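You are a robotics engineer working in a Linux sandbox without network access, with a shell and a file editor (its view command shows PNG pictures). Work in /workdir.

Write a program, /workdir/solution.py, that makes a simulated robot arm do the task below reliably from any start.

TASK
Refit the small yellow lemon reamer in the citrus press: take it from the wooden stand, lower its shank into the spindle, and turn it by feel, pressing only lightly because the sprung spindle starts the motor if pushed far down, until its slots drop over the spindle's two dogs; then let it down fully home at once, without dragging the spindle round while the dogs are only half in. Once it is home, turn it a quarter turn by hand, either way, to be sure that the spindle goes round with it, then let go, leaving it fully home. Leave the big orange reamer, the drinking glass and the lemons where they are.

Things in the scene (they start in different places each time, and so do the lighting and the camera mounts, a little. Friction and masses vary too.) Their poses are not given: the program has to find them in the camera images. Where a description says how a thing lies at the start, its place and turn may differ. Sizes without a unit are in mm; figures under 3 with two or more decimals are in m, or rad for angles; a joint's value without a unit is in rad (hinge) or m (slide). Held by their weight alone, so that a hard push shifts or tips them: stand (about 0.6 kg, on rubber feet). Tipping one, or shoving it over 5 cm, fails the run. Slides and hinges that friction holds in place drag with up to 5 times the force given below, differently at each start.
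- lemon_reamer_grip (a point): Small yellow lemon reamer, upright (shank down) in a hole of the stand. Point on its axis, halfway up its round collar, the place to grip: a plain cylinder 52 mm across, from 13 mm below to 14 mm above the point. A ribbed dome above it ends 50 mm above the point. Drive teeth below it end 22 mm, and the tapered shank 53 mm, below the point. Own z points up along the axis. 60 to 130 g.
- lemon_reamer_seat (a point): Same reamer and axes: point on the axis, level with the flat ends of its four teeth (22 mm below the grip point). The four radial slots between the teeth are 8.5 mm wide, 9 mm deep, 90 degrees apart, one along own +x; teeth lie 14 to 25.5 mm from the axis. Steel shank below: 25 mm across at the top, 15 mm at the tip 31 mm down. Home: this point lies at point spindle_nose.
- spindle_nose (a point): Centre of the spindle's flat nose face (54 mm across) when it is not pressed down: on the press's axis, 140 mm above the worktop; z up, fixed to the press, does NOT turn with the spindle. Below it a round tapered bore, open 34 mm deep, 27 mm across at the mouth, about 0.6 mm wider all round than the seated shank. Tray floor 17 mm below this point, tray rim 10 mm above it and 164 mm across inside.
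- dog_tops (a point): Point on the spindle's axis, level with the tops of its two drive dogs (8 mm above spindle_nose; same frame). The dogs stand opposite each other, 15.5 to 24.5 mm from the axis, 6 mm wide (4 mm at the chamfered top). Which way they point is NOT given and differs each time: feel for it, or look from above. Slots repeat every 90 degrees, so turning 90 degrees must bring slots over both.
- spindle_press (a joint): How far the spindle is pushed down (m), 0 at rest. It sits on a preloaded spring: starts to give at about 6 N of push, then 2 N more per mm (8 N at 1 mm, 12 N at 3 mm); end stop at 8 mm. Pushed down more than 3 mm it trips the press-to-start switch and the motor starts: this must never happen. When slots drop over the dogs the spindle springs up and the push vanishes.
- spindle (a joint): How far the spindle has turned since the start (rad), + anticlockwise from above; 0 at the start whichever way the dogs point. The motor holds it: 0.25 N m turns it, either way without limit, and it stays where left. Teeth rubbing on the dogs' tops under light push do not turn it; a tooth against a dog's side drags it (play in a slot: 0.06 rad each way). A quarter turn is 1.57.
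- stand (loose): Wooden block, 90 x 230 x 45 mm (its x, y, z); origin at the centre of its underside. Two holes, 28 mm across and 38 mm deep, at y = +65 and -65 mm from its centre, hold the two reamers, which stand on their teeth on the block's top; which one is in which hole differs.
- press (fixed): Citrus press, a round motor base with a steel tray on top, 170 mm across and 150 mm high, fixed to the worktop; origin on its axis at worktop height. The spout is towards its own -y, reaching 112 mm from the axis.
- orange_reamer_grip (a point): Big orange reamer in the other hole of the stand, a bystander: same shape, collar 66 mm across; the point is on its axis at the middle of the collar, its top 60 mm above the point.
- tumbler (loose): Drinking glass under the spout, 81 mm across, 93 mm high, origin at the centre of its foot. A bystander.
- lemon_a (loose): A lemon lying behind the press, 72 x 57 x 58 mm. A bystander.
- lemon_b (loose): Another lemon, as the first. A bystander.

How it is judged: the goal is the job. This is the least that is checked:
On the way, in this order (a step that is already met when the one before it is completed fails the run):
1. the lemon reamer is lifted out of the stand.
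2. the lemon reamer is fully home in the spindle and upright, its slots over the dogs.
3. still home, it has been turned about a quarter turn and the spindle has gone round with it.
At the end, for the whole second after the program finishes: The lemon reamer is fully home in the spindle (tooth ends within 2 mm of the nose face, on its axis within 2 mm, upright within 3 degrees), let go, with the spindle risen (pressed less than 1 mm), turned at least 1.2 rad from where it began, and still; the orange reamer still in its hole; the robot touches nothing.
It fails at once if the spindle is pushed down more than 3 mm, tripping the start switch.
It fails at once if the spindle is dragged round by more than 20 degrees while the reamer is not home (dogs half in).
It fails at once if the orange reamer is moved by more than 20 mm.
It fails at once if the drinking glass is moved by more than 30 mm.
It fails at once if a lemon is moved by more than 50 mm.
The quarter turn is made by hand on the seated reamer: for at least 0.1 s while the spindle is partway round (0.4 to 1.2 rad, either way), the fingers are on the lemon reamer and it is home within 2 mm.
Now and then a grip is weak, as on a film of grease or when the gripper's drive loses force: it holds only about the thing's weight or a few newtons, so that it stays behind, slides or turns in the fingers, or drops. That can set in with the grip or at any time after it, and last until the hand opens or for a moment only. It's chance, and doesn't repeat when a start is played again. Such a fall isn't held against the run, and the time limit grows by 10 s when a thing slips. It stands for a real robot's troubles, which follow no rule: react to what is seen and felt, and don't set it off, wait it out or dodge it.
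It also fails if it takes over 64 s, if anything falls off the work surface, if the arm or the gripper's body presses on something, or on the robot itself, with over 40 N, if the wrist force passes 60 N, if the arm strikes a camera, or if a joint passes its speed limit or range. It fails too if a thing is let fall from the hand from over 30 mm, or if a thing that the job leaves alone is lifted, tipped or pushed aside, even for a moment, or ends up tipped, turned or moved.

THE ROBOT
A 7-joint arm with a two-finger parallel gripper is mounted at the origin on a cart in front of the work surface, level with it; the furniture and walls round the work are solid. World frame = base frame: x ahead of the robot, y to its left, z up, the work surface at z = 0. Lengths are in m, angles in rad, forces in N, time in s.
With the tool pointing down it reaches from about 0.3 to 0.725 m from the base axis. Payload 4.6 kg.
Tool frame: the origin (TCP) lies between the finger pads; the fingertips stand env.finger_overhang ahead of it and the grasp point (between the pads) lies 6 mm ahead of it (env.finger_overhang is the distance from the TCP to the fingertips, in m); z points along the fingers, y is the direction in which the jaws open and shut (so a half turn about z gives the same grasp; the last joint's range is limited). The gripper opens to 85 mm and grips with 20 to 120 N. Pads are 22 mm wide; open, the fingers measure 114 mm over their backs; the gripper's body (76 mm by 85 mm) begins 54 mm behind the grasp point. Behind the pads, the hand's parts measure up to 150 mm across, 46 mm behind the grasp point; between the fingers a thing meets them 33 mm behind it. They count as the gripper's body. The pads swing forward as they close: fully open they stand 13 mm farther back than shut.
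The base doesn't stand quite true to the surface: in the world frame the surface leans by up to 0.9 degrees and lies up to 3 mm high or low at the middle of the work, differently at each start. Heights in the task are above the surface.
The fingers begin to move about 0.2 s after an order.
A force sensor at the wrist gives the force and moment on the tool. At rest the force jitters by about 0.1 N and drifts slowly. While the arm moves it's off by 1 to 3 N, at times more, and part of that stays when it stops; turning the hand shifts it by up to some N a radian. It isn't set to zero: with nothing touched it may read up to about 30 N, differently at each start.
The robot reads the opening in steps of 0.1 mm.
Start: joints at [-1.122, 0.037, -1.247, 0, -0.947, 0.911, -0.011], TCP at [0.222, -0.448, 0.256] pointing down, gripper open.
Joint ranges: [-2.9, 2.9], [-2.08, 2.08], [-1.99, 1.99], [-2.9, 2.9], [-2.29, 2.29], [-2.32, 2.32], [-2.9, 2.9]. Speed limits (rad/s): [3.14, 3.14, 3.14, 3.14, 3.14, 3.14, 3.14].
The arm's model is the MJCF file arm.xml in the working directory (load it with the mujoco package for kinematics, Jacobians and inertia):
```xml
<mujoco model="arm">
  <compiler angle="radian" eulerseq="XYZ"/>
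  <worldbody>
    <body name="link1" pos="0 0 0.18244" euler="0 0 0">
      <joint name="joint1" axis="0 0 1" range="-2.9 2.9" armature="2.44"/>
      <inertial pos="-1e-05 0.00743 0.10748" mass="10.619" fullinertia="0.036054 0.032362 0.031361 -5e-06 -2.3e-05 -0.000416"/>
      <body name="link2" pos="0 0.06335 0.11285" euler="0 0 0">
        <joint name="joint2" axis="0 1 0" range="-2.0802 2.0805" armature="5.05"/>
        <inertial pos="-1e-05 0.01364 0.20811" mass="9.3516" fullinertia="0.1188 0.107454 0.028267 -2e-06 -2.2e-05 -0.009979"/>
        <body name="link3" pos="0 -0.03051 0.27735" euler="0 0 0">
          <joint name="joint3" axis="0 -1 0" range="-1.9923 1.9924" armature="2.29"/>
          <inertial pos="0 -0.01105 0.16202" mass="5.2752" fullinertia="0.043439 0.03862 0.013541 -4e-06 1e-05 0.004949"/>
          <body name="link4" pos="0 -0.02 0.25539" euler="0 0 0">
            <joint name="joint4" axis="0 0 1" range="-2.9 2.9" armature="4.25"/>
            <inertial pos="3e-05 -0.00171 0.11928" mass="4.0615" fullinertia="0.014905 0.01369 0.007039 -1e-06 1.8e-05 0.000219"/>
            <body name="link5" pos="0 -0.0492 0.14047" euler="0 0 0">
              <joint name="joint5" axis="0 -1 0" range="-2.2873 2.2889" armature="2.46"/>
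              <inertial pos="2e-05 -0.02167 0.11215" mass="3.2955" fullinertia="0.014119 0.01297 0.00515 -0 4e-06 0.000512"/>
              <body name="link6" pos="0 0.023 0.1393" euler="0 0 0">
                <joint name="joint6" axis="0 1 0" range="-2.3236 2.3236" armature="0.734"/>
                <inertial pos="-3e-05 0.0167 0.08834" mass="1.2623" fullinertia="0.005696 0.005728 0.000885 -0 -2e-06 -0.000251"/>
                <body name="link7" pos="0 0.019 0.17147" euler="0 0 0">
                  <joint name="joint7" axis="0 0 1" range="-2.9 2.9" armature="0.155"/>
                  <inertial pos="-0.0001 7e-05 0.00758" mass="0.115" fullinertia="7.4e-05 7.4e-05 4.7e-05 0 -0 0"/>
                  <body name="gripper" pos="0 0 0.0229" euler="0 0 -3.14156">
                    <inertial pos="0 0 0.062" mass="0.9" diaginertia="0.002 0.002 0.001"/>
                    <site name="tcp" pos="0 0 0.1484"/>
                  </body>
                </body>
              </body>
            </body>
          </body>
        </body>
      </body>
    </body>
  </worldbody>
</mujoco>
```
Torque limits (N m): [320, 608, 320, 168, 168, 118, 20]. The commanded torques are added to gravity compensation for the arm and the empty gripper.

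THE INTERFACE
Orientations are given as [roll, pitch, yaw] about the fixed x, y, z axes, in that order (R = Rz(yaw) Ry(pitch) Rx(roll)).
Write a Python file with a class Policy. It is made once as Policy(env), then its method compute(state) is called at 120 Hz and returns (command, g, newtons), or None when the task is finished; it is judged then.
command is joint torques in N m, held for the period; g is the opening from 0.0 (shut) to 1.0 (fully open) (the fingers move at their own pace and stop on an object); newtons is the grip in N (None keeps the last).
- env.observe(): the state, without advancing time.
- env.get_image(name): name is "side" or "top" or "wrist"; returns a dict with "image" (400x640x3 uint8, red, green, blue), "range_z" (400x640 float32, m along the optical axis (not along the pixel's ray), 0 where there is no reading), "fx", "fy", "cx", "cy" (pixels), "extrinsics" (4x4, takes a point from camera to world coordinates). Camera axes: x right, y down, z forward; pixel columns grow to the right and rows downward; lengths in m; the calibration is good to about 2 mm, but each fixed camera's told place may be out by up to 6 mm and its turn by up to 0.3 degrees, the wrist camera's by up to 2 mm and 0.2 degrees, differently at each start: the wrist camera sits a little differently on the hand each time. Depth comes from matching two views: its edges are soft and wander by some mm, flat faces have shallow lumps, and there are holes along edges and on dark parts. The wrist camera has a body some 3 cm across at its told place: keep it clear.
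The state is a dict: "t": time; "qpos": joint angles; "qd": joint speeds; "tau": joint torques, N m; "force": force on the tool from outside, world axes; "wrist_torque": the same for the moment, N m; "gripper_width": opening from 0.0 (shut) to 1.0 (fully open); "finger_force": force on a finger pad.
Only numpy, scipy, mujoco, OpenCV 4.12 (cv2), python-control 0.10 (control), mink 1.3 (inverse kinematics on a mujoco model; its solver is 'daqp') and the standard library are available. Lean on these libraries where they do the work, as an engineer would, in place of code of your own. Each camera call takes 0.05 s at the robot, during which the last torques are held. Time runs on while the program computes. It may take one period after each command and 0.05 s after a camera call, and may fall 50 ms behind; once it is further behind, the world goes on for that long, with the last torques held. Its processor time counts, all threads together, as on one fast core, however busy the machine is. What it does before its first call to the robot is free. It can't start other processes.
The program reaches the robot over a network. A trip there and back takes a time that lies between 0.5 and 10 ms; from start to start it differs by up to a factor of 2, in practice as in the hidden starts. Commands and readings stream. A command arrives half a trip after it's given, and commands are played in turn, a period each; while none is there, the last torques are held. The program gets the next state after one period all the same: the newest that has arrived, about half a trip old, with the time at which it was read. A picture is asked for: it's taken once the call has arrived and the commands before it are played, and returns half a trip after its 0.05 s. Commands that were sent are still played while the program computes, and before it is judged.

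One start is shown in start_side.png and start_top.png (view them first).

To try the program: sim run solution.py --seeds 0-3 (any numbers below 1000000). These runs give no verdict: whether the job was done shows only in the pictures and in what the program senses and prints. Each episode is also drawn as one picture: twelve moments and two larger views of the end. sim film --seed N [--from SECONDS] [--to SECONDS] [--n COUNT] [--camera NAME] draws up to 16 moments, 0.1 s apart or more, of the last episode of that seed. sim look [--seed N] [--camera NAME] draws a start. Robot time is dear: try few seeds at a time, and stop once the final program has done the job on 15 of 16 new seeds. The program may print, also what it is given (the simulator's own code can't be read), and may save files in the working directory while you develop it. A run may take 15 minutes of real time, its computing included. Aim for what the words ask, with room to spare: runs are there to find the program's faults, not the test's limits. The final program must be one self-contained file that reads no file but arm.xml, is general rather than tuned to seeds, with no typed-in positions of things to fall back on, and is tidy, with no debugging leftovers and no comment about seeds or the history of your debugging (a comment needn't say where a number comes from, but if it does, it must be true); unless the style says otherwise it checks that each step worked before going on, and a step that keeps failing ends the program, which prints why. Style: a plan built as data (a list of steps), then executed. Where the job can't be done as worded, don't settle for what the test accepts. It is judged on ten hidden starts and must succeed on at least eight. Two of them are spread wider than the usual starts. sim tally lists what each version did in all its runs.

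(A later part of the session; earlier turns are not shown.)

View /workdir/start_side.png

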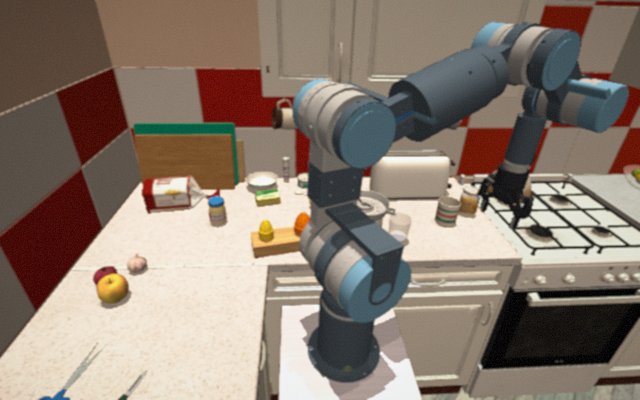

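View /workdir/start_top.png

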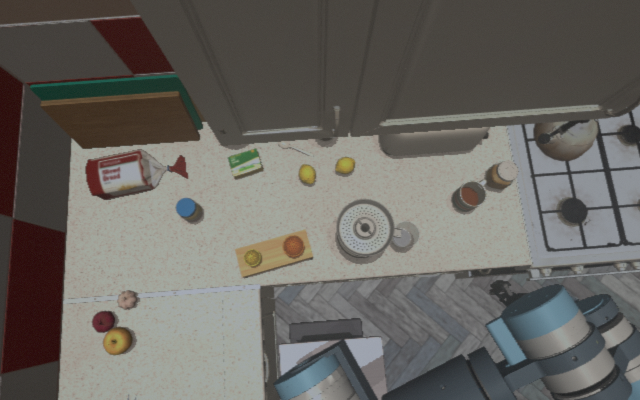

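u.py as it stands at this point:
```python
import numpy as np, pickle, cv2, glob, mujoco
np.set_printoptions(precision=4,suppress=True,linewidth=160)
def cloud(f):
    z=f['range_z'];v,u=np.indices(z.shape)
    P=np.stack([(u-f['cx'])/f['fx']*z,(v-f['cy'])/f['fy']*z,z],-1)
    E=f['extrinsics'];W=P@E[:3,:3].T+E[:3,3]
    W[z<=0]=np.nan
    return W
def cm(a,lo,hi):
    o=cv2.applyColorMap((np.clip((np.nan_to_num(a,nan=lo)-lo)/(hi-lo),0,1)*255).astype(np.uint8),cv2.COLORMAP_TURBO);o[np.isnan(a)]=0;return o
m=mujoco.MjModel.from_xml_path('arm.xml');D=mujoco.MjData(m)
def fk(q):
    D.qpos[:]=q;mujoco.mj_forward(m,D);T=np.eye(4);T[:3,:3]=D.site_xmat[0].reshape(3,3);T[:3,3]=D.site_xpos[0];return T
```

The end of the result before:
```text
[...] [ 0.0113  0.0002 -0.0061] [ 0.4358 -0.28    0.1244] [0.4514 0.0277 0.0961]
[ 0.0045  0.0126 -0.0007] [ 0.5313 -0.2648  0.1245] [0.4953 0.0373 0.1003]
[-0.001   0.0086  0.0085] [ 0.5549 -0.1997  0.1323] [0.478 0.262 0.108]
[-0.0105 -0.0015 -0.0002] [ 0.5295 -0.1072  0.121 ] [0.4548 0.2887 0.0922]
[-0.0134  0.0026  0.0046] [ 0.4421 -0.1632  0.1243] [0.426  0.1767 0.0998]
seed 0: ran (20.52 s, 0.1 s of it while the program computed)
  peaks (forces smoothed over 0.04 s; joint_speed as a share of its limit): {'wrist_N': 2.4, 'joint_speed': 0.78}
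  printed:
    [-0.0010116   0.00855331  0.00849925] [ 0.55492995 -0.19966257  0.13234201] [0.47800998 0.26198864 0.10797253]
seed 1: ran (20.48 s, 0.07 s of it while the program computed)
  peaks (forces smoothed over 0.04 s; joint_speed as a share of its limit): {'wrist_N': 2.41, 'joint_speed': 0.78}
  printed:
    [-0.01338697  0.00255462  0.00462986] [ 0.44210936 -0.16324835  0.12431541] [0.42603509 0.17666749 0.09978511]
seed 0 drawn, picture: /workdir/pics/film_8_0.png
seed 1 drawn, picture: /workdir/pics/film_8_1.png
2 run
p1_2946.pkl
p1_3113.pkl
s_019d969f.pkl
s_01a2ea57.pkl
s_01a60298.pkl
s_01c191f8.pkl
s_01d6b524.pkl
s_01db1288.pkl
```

```bash
cd /workdir; cat > a1.py <<'E'
from u import *
import matplotlib; matplotlib.use('Agg'); import matplotlib.pyplot as plt
log,im=pickle.load(open('d/p1_2946.pkl','rb'))
L={k:np.array([l[k] for l in log]) for k in log[0]}
t=L['t'];fig,ax=plt.subplots(6,2,figsize=(18,16));ax=ax.ravel()
ax[0].plot(t,(L['p']-L['pr'])*1e3);ax[1].plot(t,L['force']-L['force'][0]);ax[2].plot(t,L['wrist_torque']-L['wrist_torque'][0]);ax[3].plot(t,L['qpos']);ax[4].plot(t,(L['qr']-L['qpos'])*1e3)
for j in range(7): ax[5+j].plot(t,L['cmd'][:,j]);ax[5+j].twinx().plot(t,L['vr'][:,j],'r')
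for a in ax:a.grid()
plt.tight_layout();plt.savefig('p.png',dpi=90);print(np.percentile(L['cpu'],[50,90,99]),np.unique(np.round(np.diff(t),4),return_counts=True))
n=['p0_wrist','p1_wrist','p3_wrist','r0_wrist','r1_wrist','r2_wrist','p0_top','p0_side','p2_wrist']
I=[im[k]['image'][...,::-1] for k in n]
cv2.imwrite('m.png',np.vstack([np.hstack(I[i:i+3]) for i in(0,3,6)]))
E
python a1.py
```

View /workdir/m.png

View /workdir/p.png

```text
[0.     0.0003 0.0008] (array([0.0083, 0.0084, 0.0583, 0.0584, 0.0666, 0.0667]), array([1480,  742,    6,    2,    1,    1]))
```

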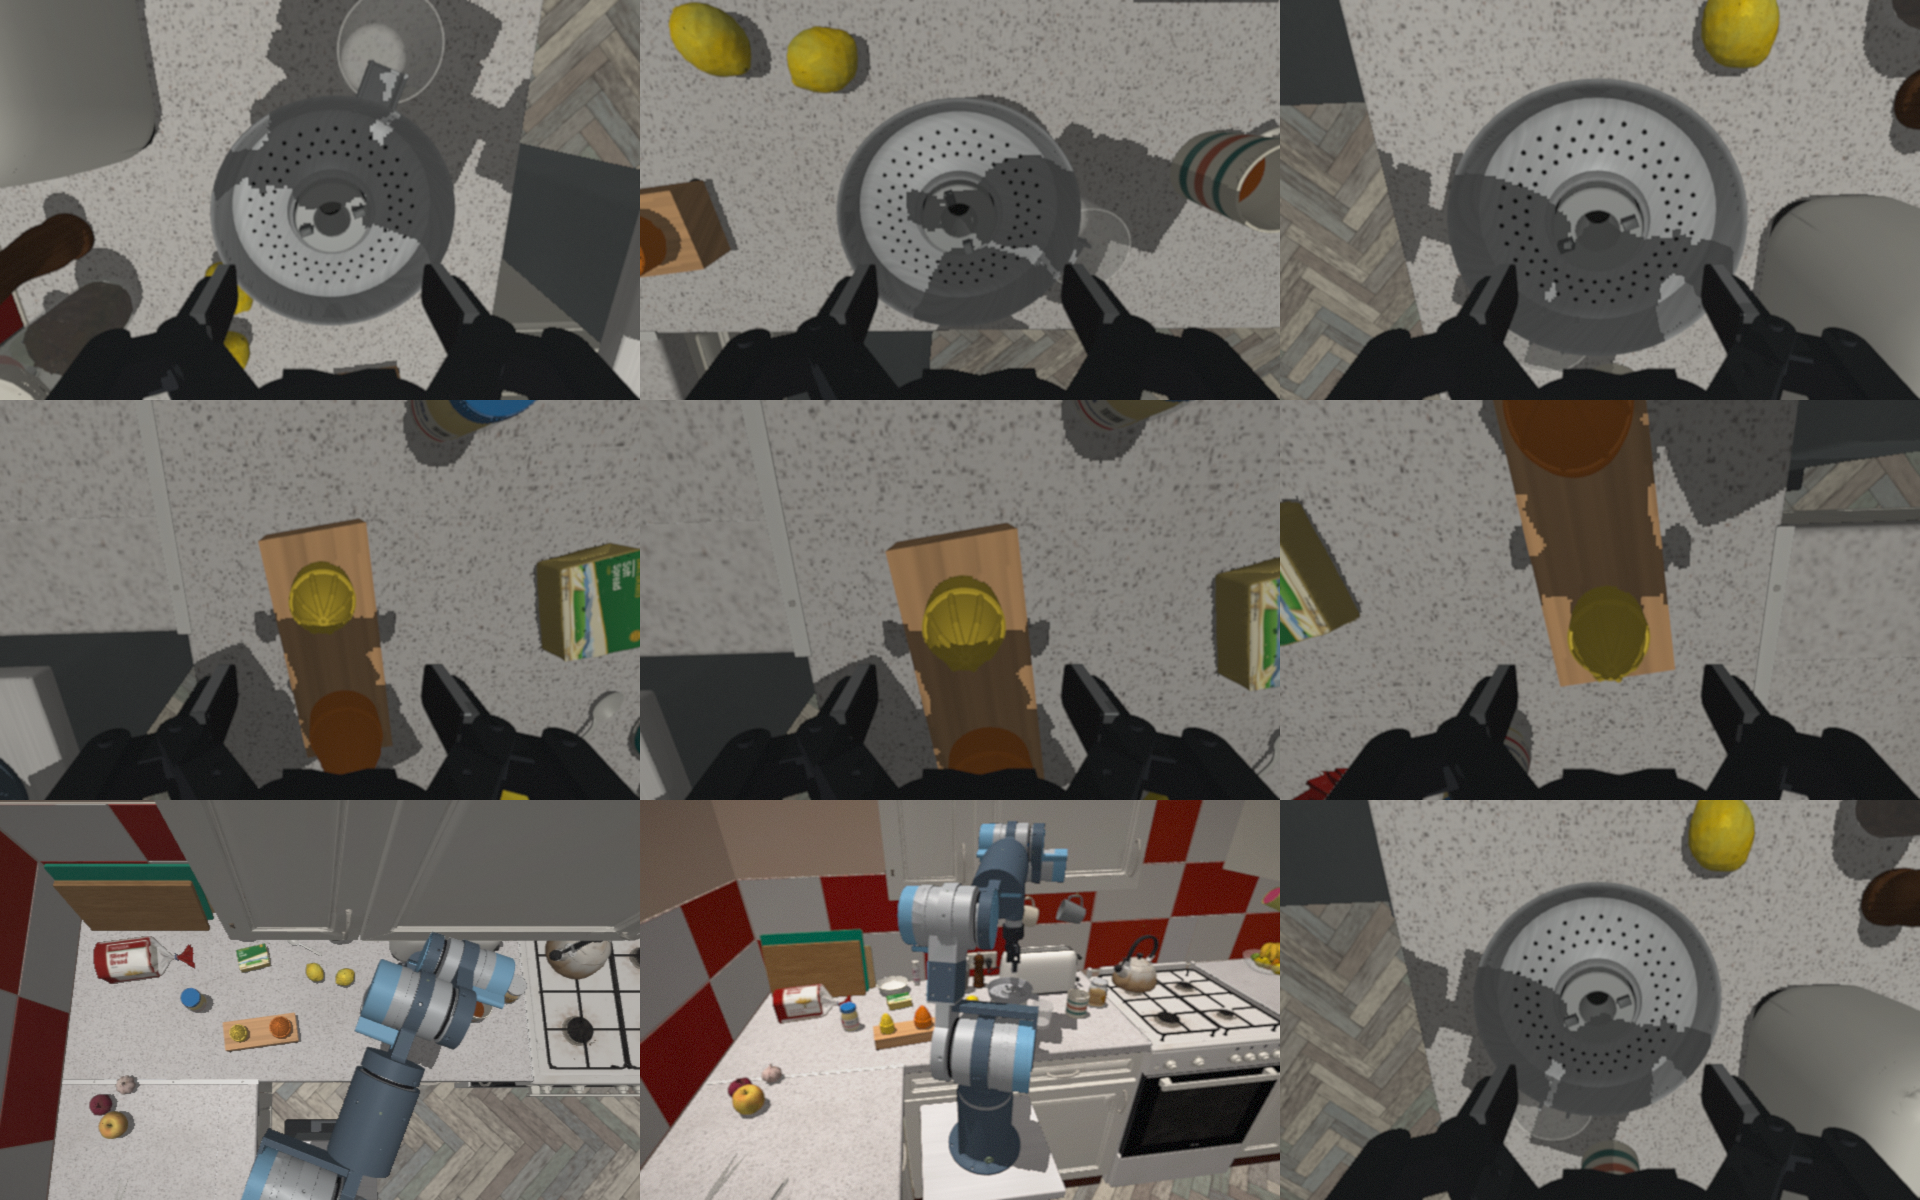

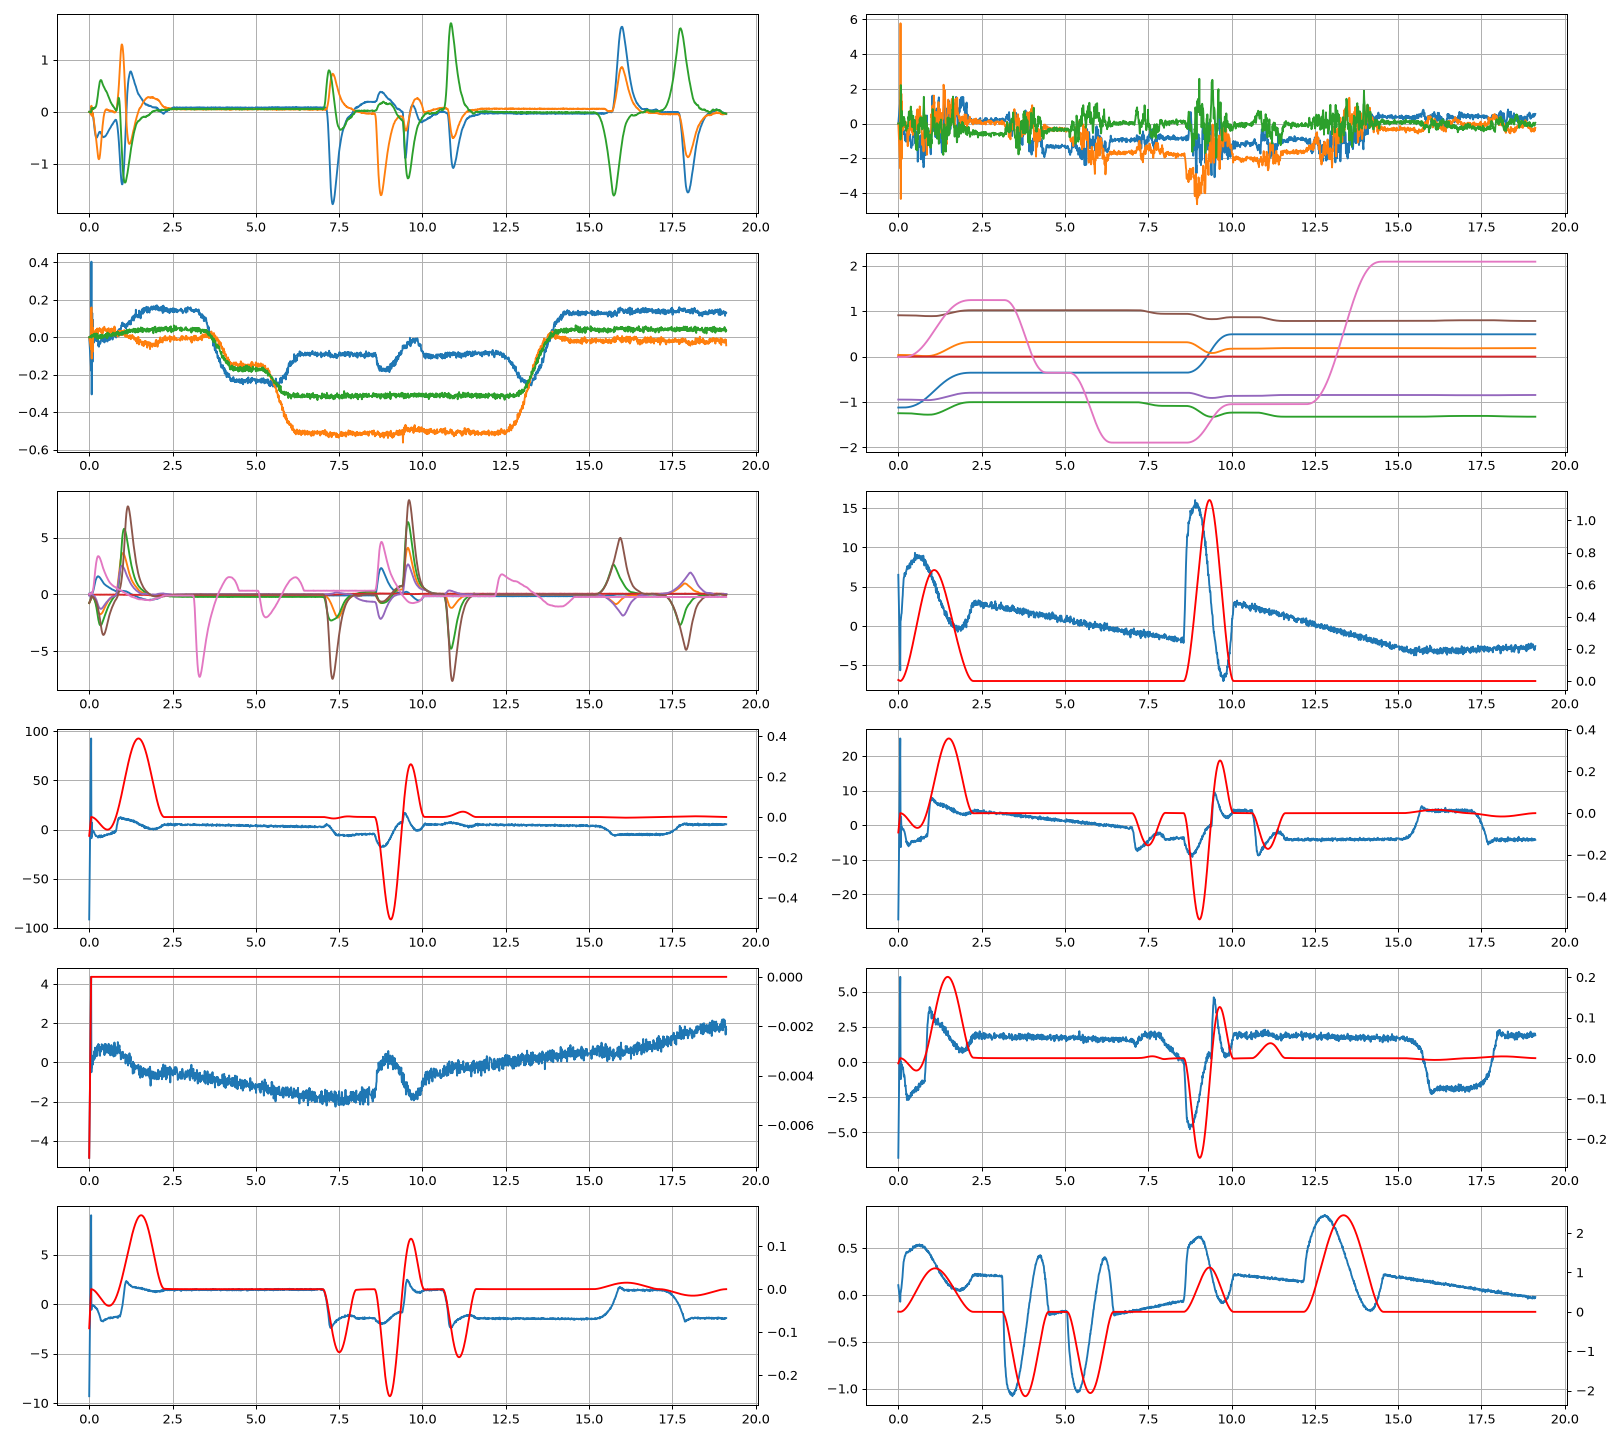

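```bash
cd /workdir; cat > a2.py <<'E'
from u import *
import matplotlib; matplotlib.use('Agg'); import matplotlib.pyplot as plt
fig,ax=plt.subplots(3,4,figsize=(22,15));ax=ax.ravel()
for fi,fn in enumerate(['d/p1_2946.pkl','d/p1_3113.pkl']):
    log,im=pickle.load(open(fn,'rb'))
    L={k:np.array([l[k] for l in log]) for k in log[0]}
    t=L['t'];qd=np.gradient(L['qpos'],t,axis=0);qdd=np.gradient(qd,t,axis=0)
    R=[];G=[]
    for i in range(len(t)):
        D.qpos[:]=L['qpos'][i];D.qvel[:]=0;mujoco.mj_forward(m,D);g=D.qfrc_bias.copy();D.qvel[:]=qd[i];D.qacc[:]=qdd[i];mujoco.mj_inverse(m,D);R.append(D.qfrc_inverse-g);G.append(g)
    R=np.array(R);G=np.array(G)
    for lag in range(5): print('lag',lag,np.std(np.diff((L['tau']-G)[20+lag:2000+lag]-L['cmd'][20:2000],axis=0),0))
    res=np.roll(L['cmd'],1,0)-R
    for j in range(7):
        s=abs(qd[:,j])>.003;s[:10]=0
        if s.sum()>10:
            A=np.c_[np.sign(qd[s,j]),qd[s,j],np.ones(s.sum()),R[s,j]];c=np.linalg.lstsq(A,res[s,j],rcond=None)[0];print(j,c,np.std(A@c-res[s,j]))
    for k in('p0_top','p0_side'):
        W=cloud(im[k]).reshape(-1,3);W=W[~np.isnan(W[:,0])];T=fk(im[k]['q'])
        s=np.linalg.norm(W-D.xpos[6],axis=1)<.25
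        if k=='p0_top': ax[fi].plot(W[s,0],W[s,1],'.',ms=1);ax[fi].plot(*T[:2,3],'r+');ax[fi].axis('equal');ax[fi].grid()
        P=(W[s]-D.xpos[6])@D.xmat[6].reshape(3,3);ax[2].plot(P[:,0],P[:,1],'.',ms=1);ax[3].plot(P[:,0],P[:,2],'.',ms=1)
    if fi==0:
      for i,k in enumerate(['p0_wrist','p3_wrist','r1_wrist','r2_wrist']):
        W=cloud(im[k]);ax[4+i].imshow(W[70:350,160:480,2],vmin=.115 if i<2 else .04,vmax=.16 if i<2 else .125,cmap='turbo')
        W=W.reshape(-1,3);T=fk(im[k]['q']);P=(W-T[:3,3])@T[:3,:3];s=(abs(P[:,1])<.004)&(abs(P[:,0])<.1)&(W[:,2]>(.1 if i<2 else .03));ax[8+i].plot(P[s,0],W[s,2],'.',ms=2);ax[8+i].axis('equal');ax[8+i].grid()
ax[2].grid();ax[3].grid()
plt.tight_layout();plt.savefig('p.png',dpi=85)
E
python a2.py
```

View /workdir/p.png

```text
lag 0 [0.5293 0.9929 0.5229 0.4298 0.2817 0.1132 0.081 ]
lag 1 [0.1011 0.1491 0.1098 0.0805 0.0792 0.0796 0.0789]
lag 2 [0.528  0.9837 0.5175 0.4311 0.2822 0.114  0.0807]
lag 3 [0.4345 0.7799 0.4225 0.3546 0.242  0.106  0.0801]
lag 4 [0.44   0.8398 0.4413 0.3653 0.2332 0.1037 0.0803]
0 [ 1.5192  3.1551  1.5192 -0.0211] 0.8429074897442975
1 [ 5.1036  4.1111 -0.0139 -0.0263] 0.6450429563595835
2 [ 4.2264  2.5395 -0.0051 -0.0369] 0.30448805330840245
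4 [ 1.8898  1.3584 -0.0054 -0.0321] 0.1576393703524342
5 [ 1.4275  0.8409  0.0003 -0.0248] 0.04716158633470899
6 [ 0.2168  0.1122  0.0007 -0.0345] 0.05519332377645241
lag 0 [0.4409 0.9161 0.5129 0.4235 0.2923 0.1191 0.0794]
lag 1 [0.0914 0.1258 0.101  0.0785 0.0795 0.0812 0.0777]
lag 2 [0.437  0.9113 0.5048 0.423  0.2907 0.1188 0.0792]
lag 3 [0.3542 0.7314 0.4091 0.3585 0.2404 0.1091 0.0788]
lag 4 [0.3743 0.7593 0.425  0.3479 0.2431 0.1079 0.0785]
0 [ 1.5291  3.1062  1.5291 -0.0228] 0.691093373564555
1 [ 4.9003  4.1041 -0.0168 -0.0266] 0.49228635342268035
2 [ 4.2176  2.6471  0.0095 -0.0398] 0.2586026978234835
4 [ 1.8845  1.5047  0.0011 -0.0396] 0.1412746960312321
5 [ 1.4275  0.8751  0.0026 -0.0364] 0.04636444993285217
6 [ 0.217   0.1121  0.0007 -0.0351] 0.0554504038812669
```

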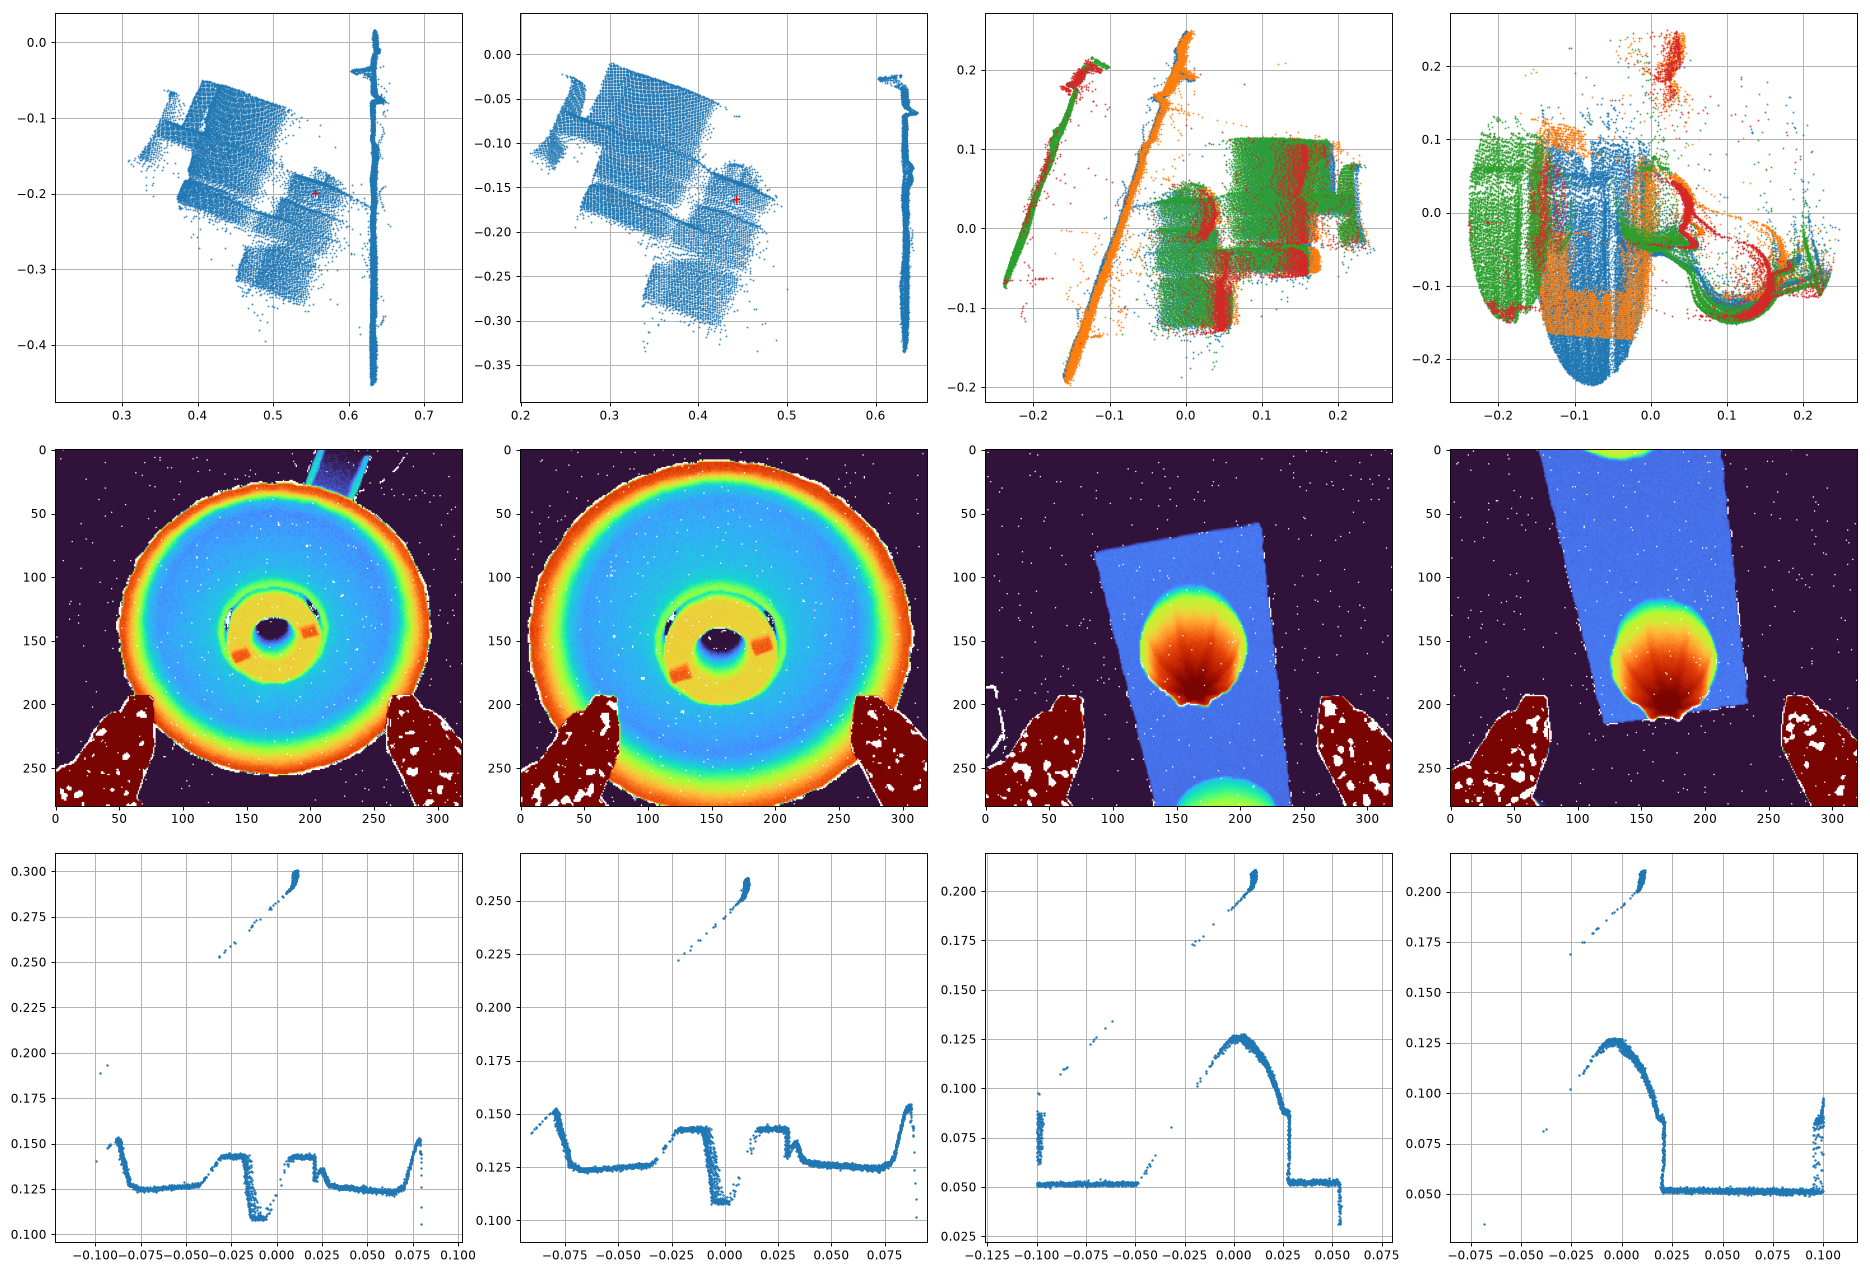

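```bash
cd /workdir; cat > a3.py <<'E'
from u import *
from scipy.optimize import least_squares as ls
import matplotlib; matplotlib.use('Agg'); import matplotlib.pyplot as plt
fig,ax=plt.subplots(2,3,figsize=(20,13));ax=ax.ravel()
for fi,fn in enumerate(['d/p1_2946.pkl','d/p1_3113.pkl']):
    log,im=pickle.load(open(fn,'rb'))
    for k in['p0','p1','p2','p3','r0','r1','r2']:
        f=im[k+'_wrist'];W=cloud(f);T=fk(f['q']);P=W[~np.isnan(W[...,0])]
        Q=P[(abs(P[:,2])<.02)&(P[:,0]>.33)][::20];kk=np.ones(len(Q),bool)
        for tol in(.006,.003,.002,.002):
            A=np.c_[Q[:,:2]-[.5,0],np.ones(len(Q))];c=np.linalg.lstsq(A[kk],Q[kk,2],rcond=None)[0];kk=abs(A@c-Q[:,2])<tol
        n=np.array([-c[0],-c[1],1]);n/=np.linalg.norm(n);ex=np.cross([0,1,0],n);ex/=np.linalg.norm(ex);R=np.c_[ex,np.cross(n,ex),n]
        if k[0]=='p':
            o=np.r_[T[:2,3],.14];Q=(P-o)@R;r=np.hypot(*Q[:,:2].T)
            z=np.median(Q[(r>.017)&(r<.023)&(abs(Q[:,2])<.012),2])
            S=Q[(r>.065)&(r<.092)&(Q[:,2]>z-.012)&(Q[:,2]<z+.004)]
            s=ls(lambda x:np.hypot(*(S[:,:2]-x[:2]).T)-x[2]-x[3]*(S[:,2]-z),[0,0,.078,.3],loss='cauchy',f_scale=.0007,x_scale=[1,1,1,100])
            r=np.hypot(*(Q[:,:2]-s.x[:2]).T);z=np.median(Q[(r>.016)&(r<.024)&(abs(Q[:,2]-z)<.003),2])
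            N=Q[(r<.029)&(Q[:,2]>z-.0015)&(Q[:,2]<z+.012)]
            print(k,c,'cone',(o+R@np.r_[s.x[:2],z])*1e3,s.x[2:],'nose centroid',(N.mean(0)[:2]-s.x[:2])*1e3)
            if k=='p3': ax[fi].scatter(*(N[:,:2]-s.x[:2]).T,c=N[:,2],s=4);a=np.linspace(0,7,99);[ax[fi].plot(q*np.cos(a),q*np.sin(a),'r') for q in(.0135,.027)]
        else:
            hsv=cv2.cvtColor(f['image'],cv2.COLOR_RGB2HSV)
            o=np.r_[T[:2,3],c[2]+c[:2]@(T[:2,3]-[.5,0])];Qf=(W-o)@R;Q=(P-o)@R;r=np.hypot(*Q[:,:2].T)
            top=np.median(Q[(r>.033)&(r<.04)&(abs(Q[:,2]-.045)<.006),2])
            S=Q[(r<.036)&(Q[:,2]>top+.04)&(Q[:,2]<top+.068)]
            s=ls(lambda x:np.hypot(*(S[:,:2]-x[:2]).T)-np.polyval(x[2:],(S[:,2]-top-.05)*50),[0,0,0,0,.02],loss='cauchy',f_scale=.001)
            print(k,c,'top',top,(o+R@np.r_[s.x[:2],top])*1e3)
            mm=(np.hypot(Qf[...,0],Qf[...,1])<.03)&(Qf[...,2]>.06)&(Qf[...,2]<.12);print('  hsv',np.percentile(hsv[mm],[1,50,99],axis=0).T.tolist(),'wood',np.percentile(hsv[abs(Qf[...,2]-.045)<.002],[5,50,95],axis=0).T.tolist())
            Q=Q-np.r_[s.x[:2],top+.022];r=np.hypot(*Q[:,:2].T);mm=(r<.035)&(Q[:,2]<.06)&(Q[:,2]>-.03)
            if k!='r0': ax[2].plot(r[mm]*1e3,Q[mm,2]*1e3,'.',ms=1)
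            if k=='r1':
                ax[3+fi].plot(np.degrees(np.arctan2(S[:,1]-s.x[1],S[:,0]-s.x[0])),s.fun*1e3,'.',ms=2)
                print([(z,round(np.median(r[mm&(abs(Q[:,2]*1e3-z)<.7)])*1e3,1)) for z in range(-20,52,4)])
ax[5].imshow(im['r1_wrist']['image'][150:290,260:400]);ax[2].grid()
plt.tight_layout();plt.savefig('p.png',dpi=85)
E
python a3.py
```

View /workdir/p.png

```text
p0 [0.0016 0.0095 0.0046] cone [ 549.8901 -194.0495  142.9537] [0.0798 0.2552] nose centroid [ 0.3864 -1.4876]
p1 [-0.0018  0.0103  0.005 ] cone [ 548.466  -195.4736  142.9458] [0.0798 0.2471] nose centroid [ 1.3813 -0.2013]
p2 [-0.0025  0.007   0.0044] cone [ 549.8568 -196.9677  142.9734] [0.0799 0.2512] nose centroid [0.0982 1.3352]
p3 [-0.0026  0.007   0.0044] cone [ 550.024  -196.817   142.9852] [0.0799 0.2521] nose centroid [-0.0525  1.769 ]
r0 [-0.0027  0.007   0.0049] top 0.045388356748193796 [476.291  264.4373  52.2063]
  hsv [[20.0, 24.0, 25.0], [141.19, 185.0, 194.0], [73.0, 119.0, 158.0]] wood [[14.0, 15.0, 16.0], [106.0, 117.0, 122.0], [67.0, 75.0, 150.0]]
r1 [-0.0028  0.007   0.0049] top 0.04536939022219908 [476.5799 264.4748  52.1577]
  hsv [[21.0, 24.0, 25.0], [149.52, 185.0, 195.0], [71.0, 111.0, 154.0]] wood [[14.0, 15.0, 16.0], [106.0, 117.0, 122.0], [66.0, 74.0, 145.0]]
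[(-20, np.float64(27.1)), (-16, np.float64(25.5)), (-12, np.float64(25.5)), (-8, np.float64(25.9)), (-4, np.float64(25.8)), (0, np.float64(25.7)), (4, np.float64(26.0)), (8, np.float64(26.0)), (12, np.float64(25.6)), (16, np.float64(22.8)), (20, np.float64(21.7)), (24, np.float64(20.4)), (28, np.float64(18.9)), (32, np.float64(17.3)), (36, np.float64(15.6)), (40, np.float64(13.2)), (44, np.float64(10.2)), (48, np.float64(7.3))]
r2 [0.0014 0.0096 0.0042] top 0.045388997248858226 [476.4446 267.299   52.168 ]
  hsv [[20.0, 24.0, 25.0], [140.0, 177.0, 195.0], [73.0, 79.0, 158.0]] wood [[14.0, 15.0, 16.0], [106.0, 113.0, 121.0], [68.0, 74.0, 150.0]]
p0 [-0.0124  0.0007  0.0037] cone [ 445.8234 -166.3763  143.9205] [0.0797 0.2521] nose centroid [-0.0706 -1.5337]
p1 [-0.0144 -0.0008  0.0034] cone [ 443.1667 -165.4797  143.8957] [0.0797 0.2546] nose centroid [1.1997 0.1217]
p2 [-0.0127 -0.0025  0.0032] cone [ 442.2704 -168.1218  143.8701] [0.0796 0.251 ] nose centroid [0.1018 1.6231]
p3 [-0.0128 -0.0023  0.0031] cone [ 442.3047 -168.0344  143.8011] [0.0796 0.2489] nose centroid [-0.2545  1.8607]
r0 [-0.0127 -0.0022  0.0035] top 0.045175643292499124 [430.4724 168.7848  49.2329]
  hsv [[20.0, 22.0, 24.0], [150.0, 172.0, 183.0], [97.0, 114.0, 197.13999999999987]] wood [[16.0, 17.0, 17.0], [117.0, 133.0, 139.0], [105.0, 186.0, 211.0]]
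r1 [-0.0131 -0.0025  0.0034] top 0.04517755786440032 [430.538  168.6147  49.1084]
  hsv [[20.0, 22.0, 23.0], [150.0, 176.0, 188.0], [97.0, 112.0, 193.10000000000036]] wood [[16.0, 17.0, 17.0], [114.0, 132.0, 139.0], [104.0, 117.0, 212.0]]
[(-20, np.float64(26.3)), (-16, np.float64(25.7)), (-12, np.float64(25.9)), (-8, np.float64(26.1)), (-4, np.float64(26.0)), (0, np.float64(25.9)), (4, np.float64(26.0)), (8, np.float64(26.0)), (12, np.float64(25.5)), (16, np.float64(22.6)), (20, np.float64(21.5)), (24, np.float64(20.4)), (28, np.float64(18.8)), (32, np.float64(17.2)), (36, np.float64(15.6)), (40, np.float64(13.1)), (44, np.float64(10.0)), (48, np.float64(7.2))]
r2 [-0.0128  0.0008  0.0029] top 0.04518324899274566 [434.1708 170.3697  49.0934]
  hsv [[20.0, 22.0, 23.0], [147.0, 173.0, 187.0], [90.0, 101.0, 139.42000000000007]] wood [[16.0, 17.0, 17.0], [123.0, 134.0, 138.0], [98.0, 171.0, 192.0]]
```

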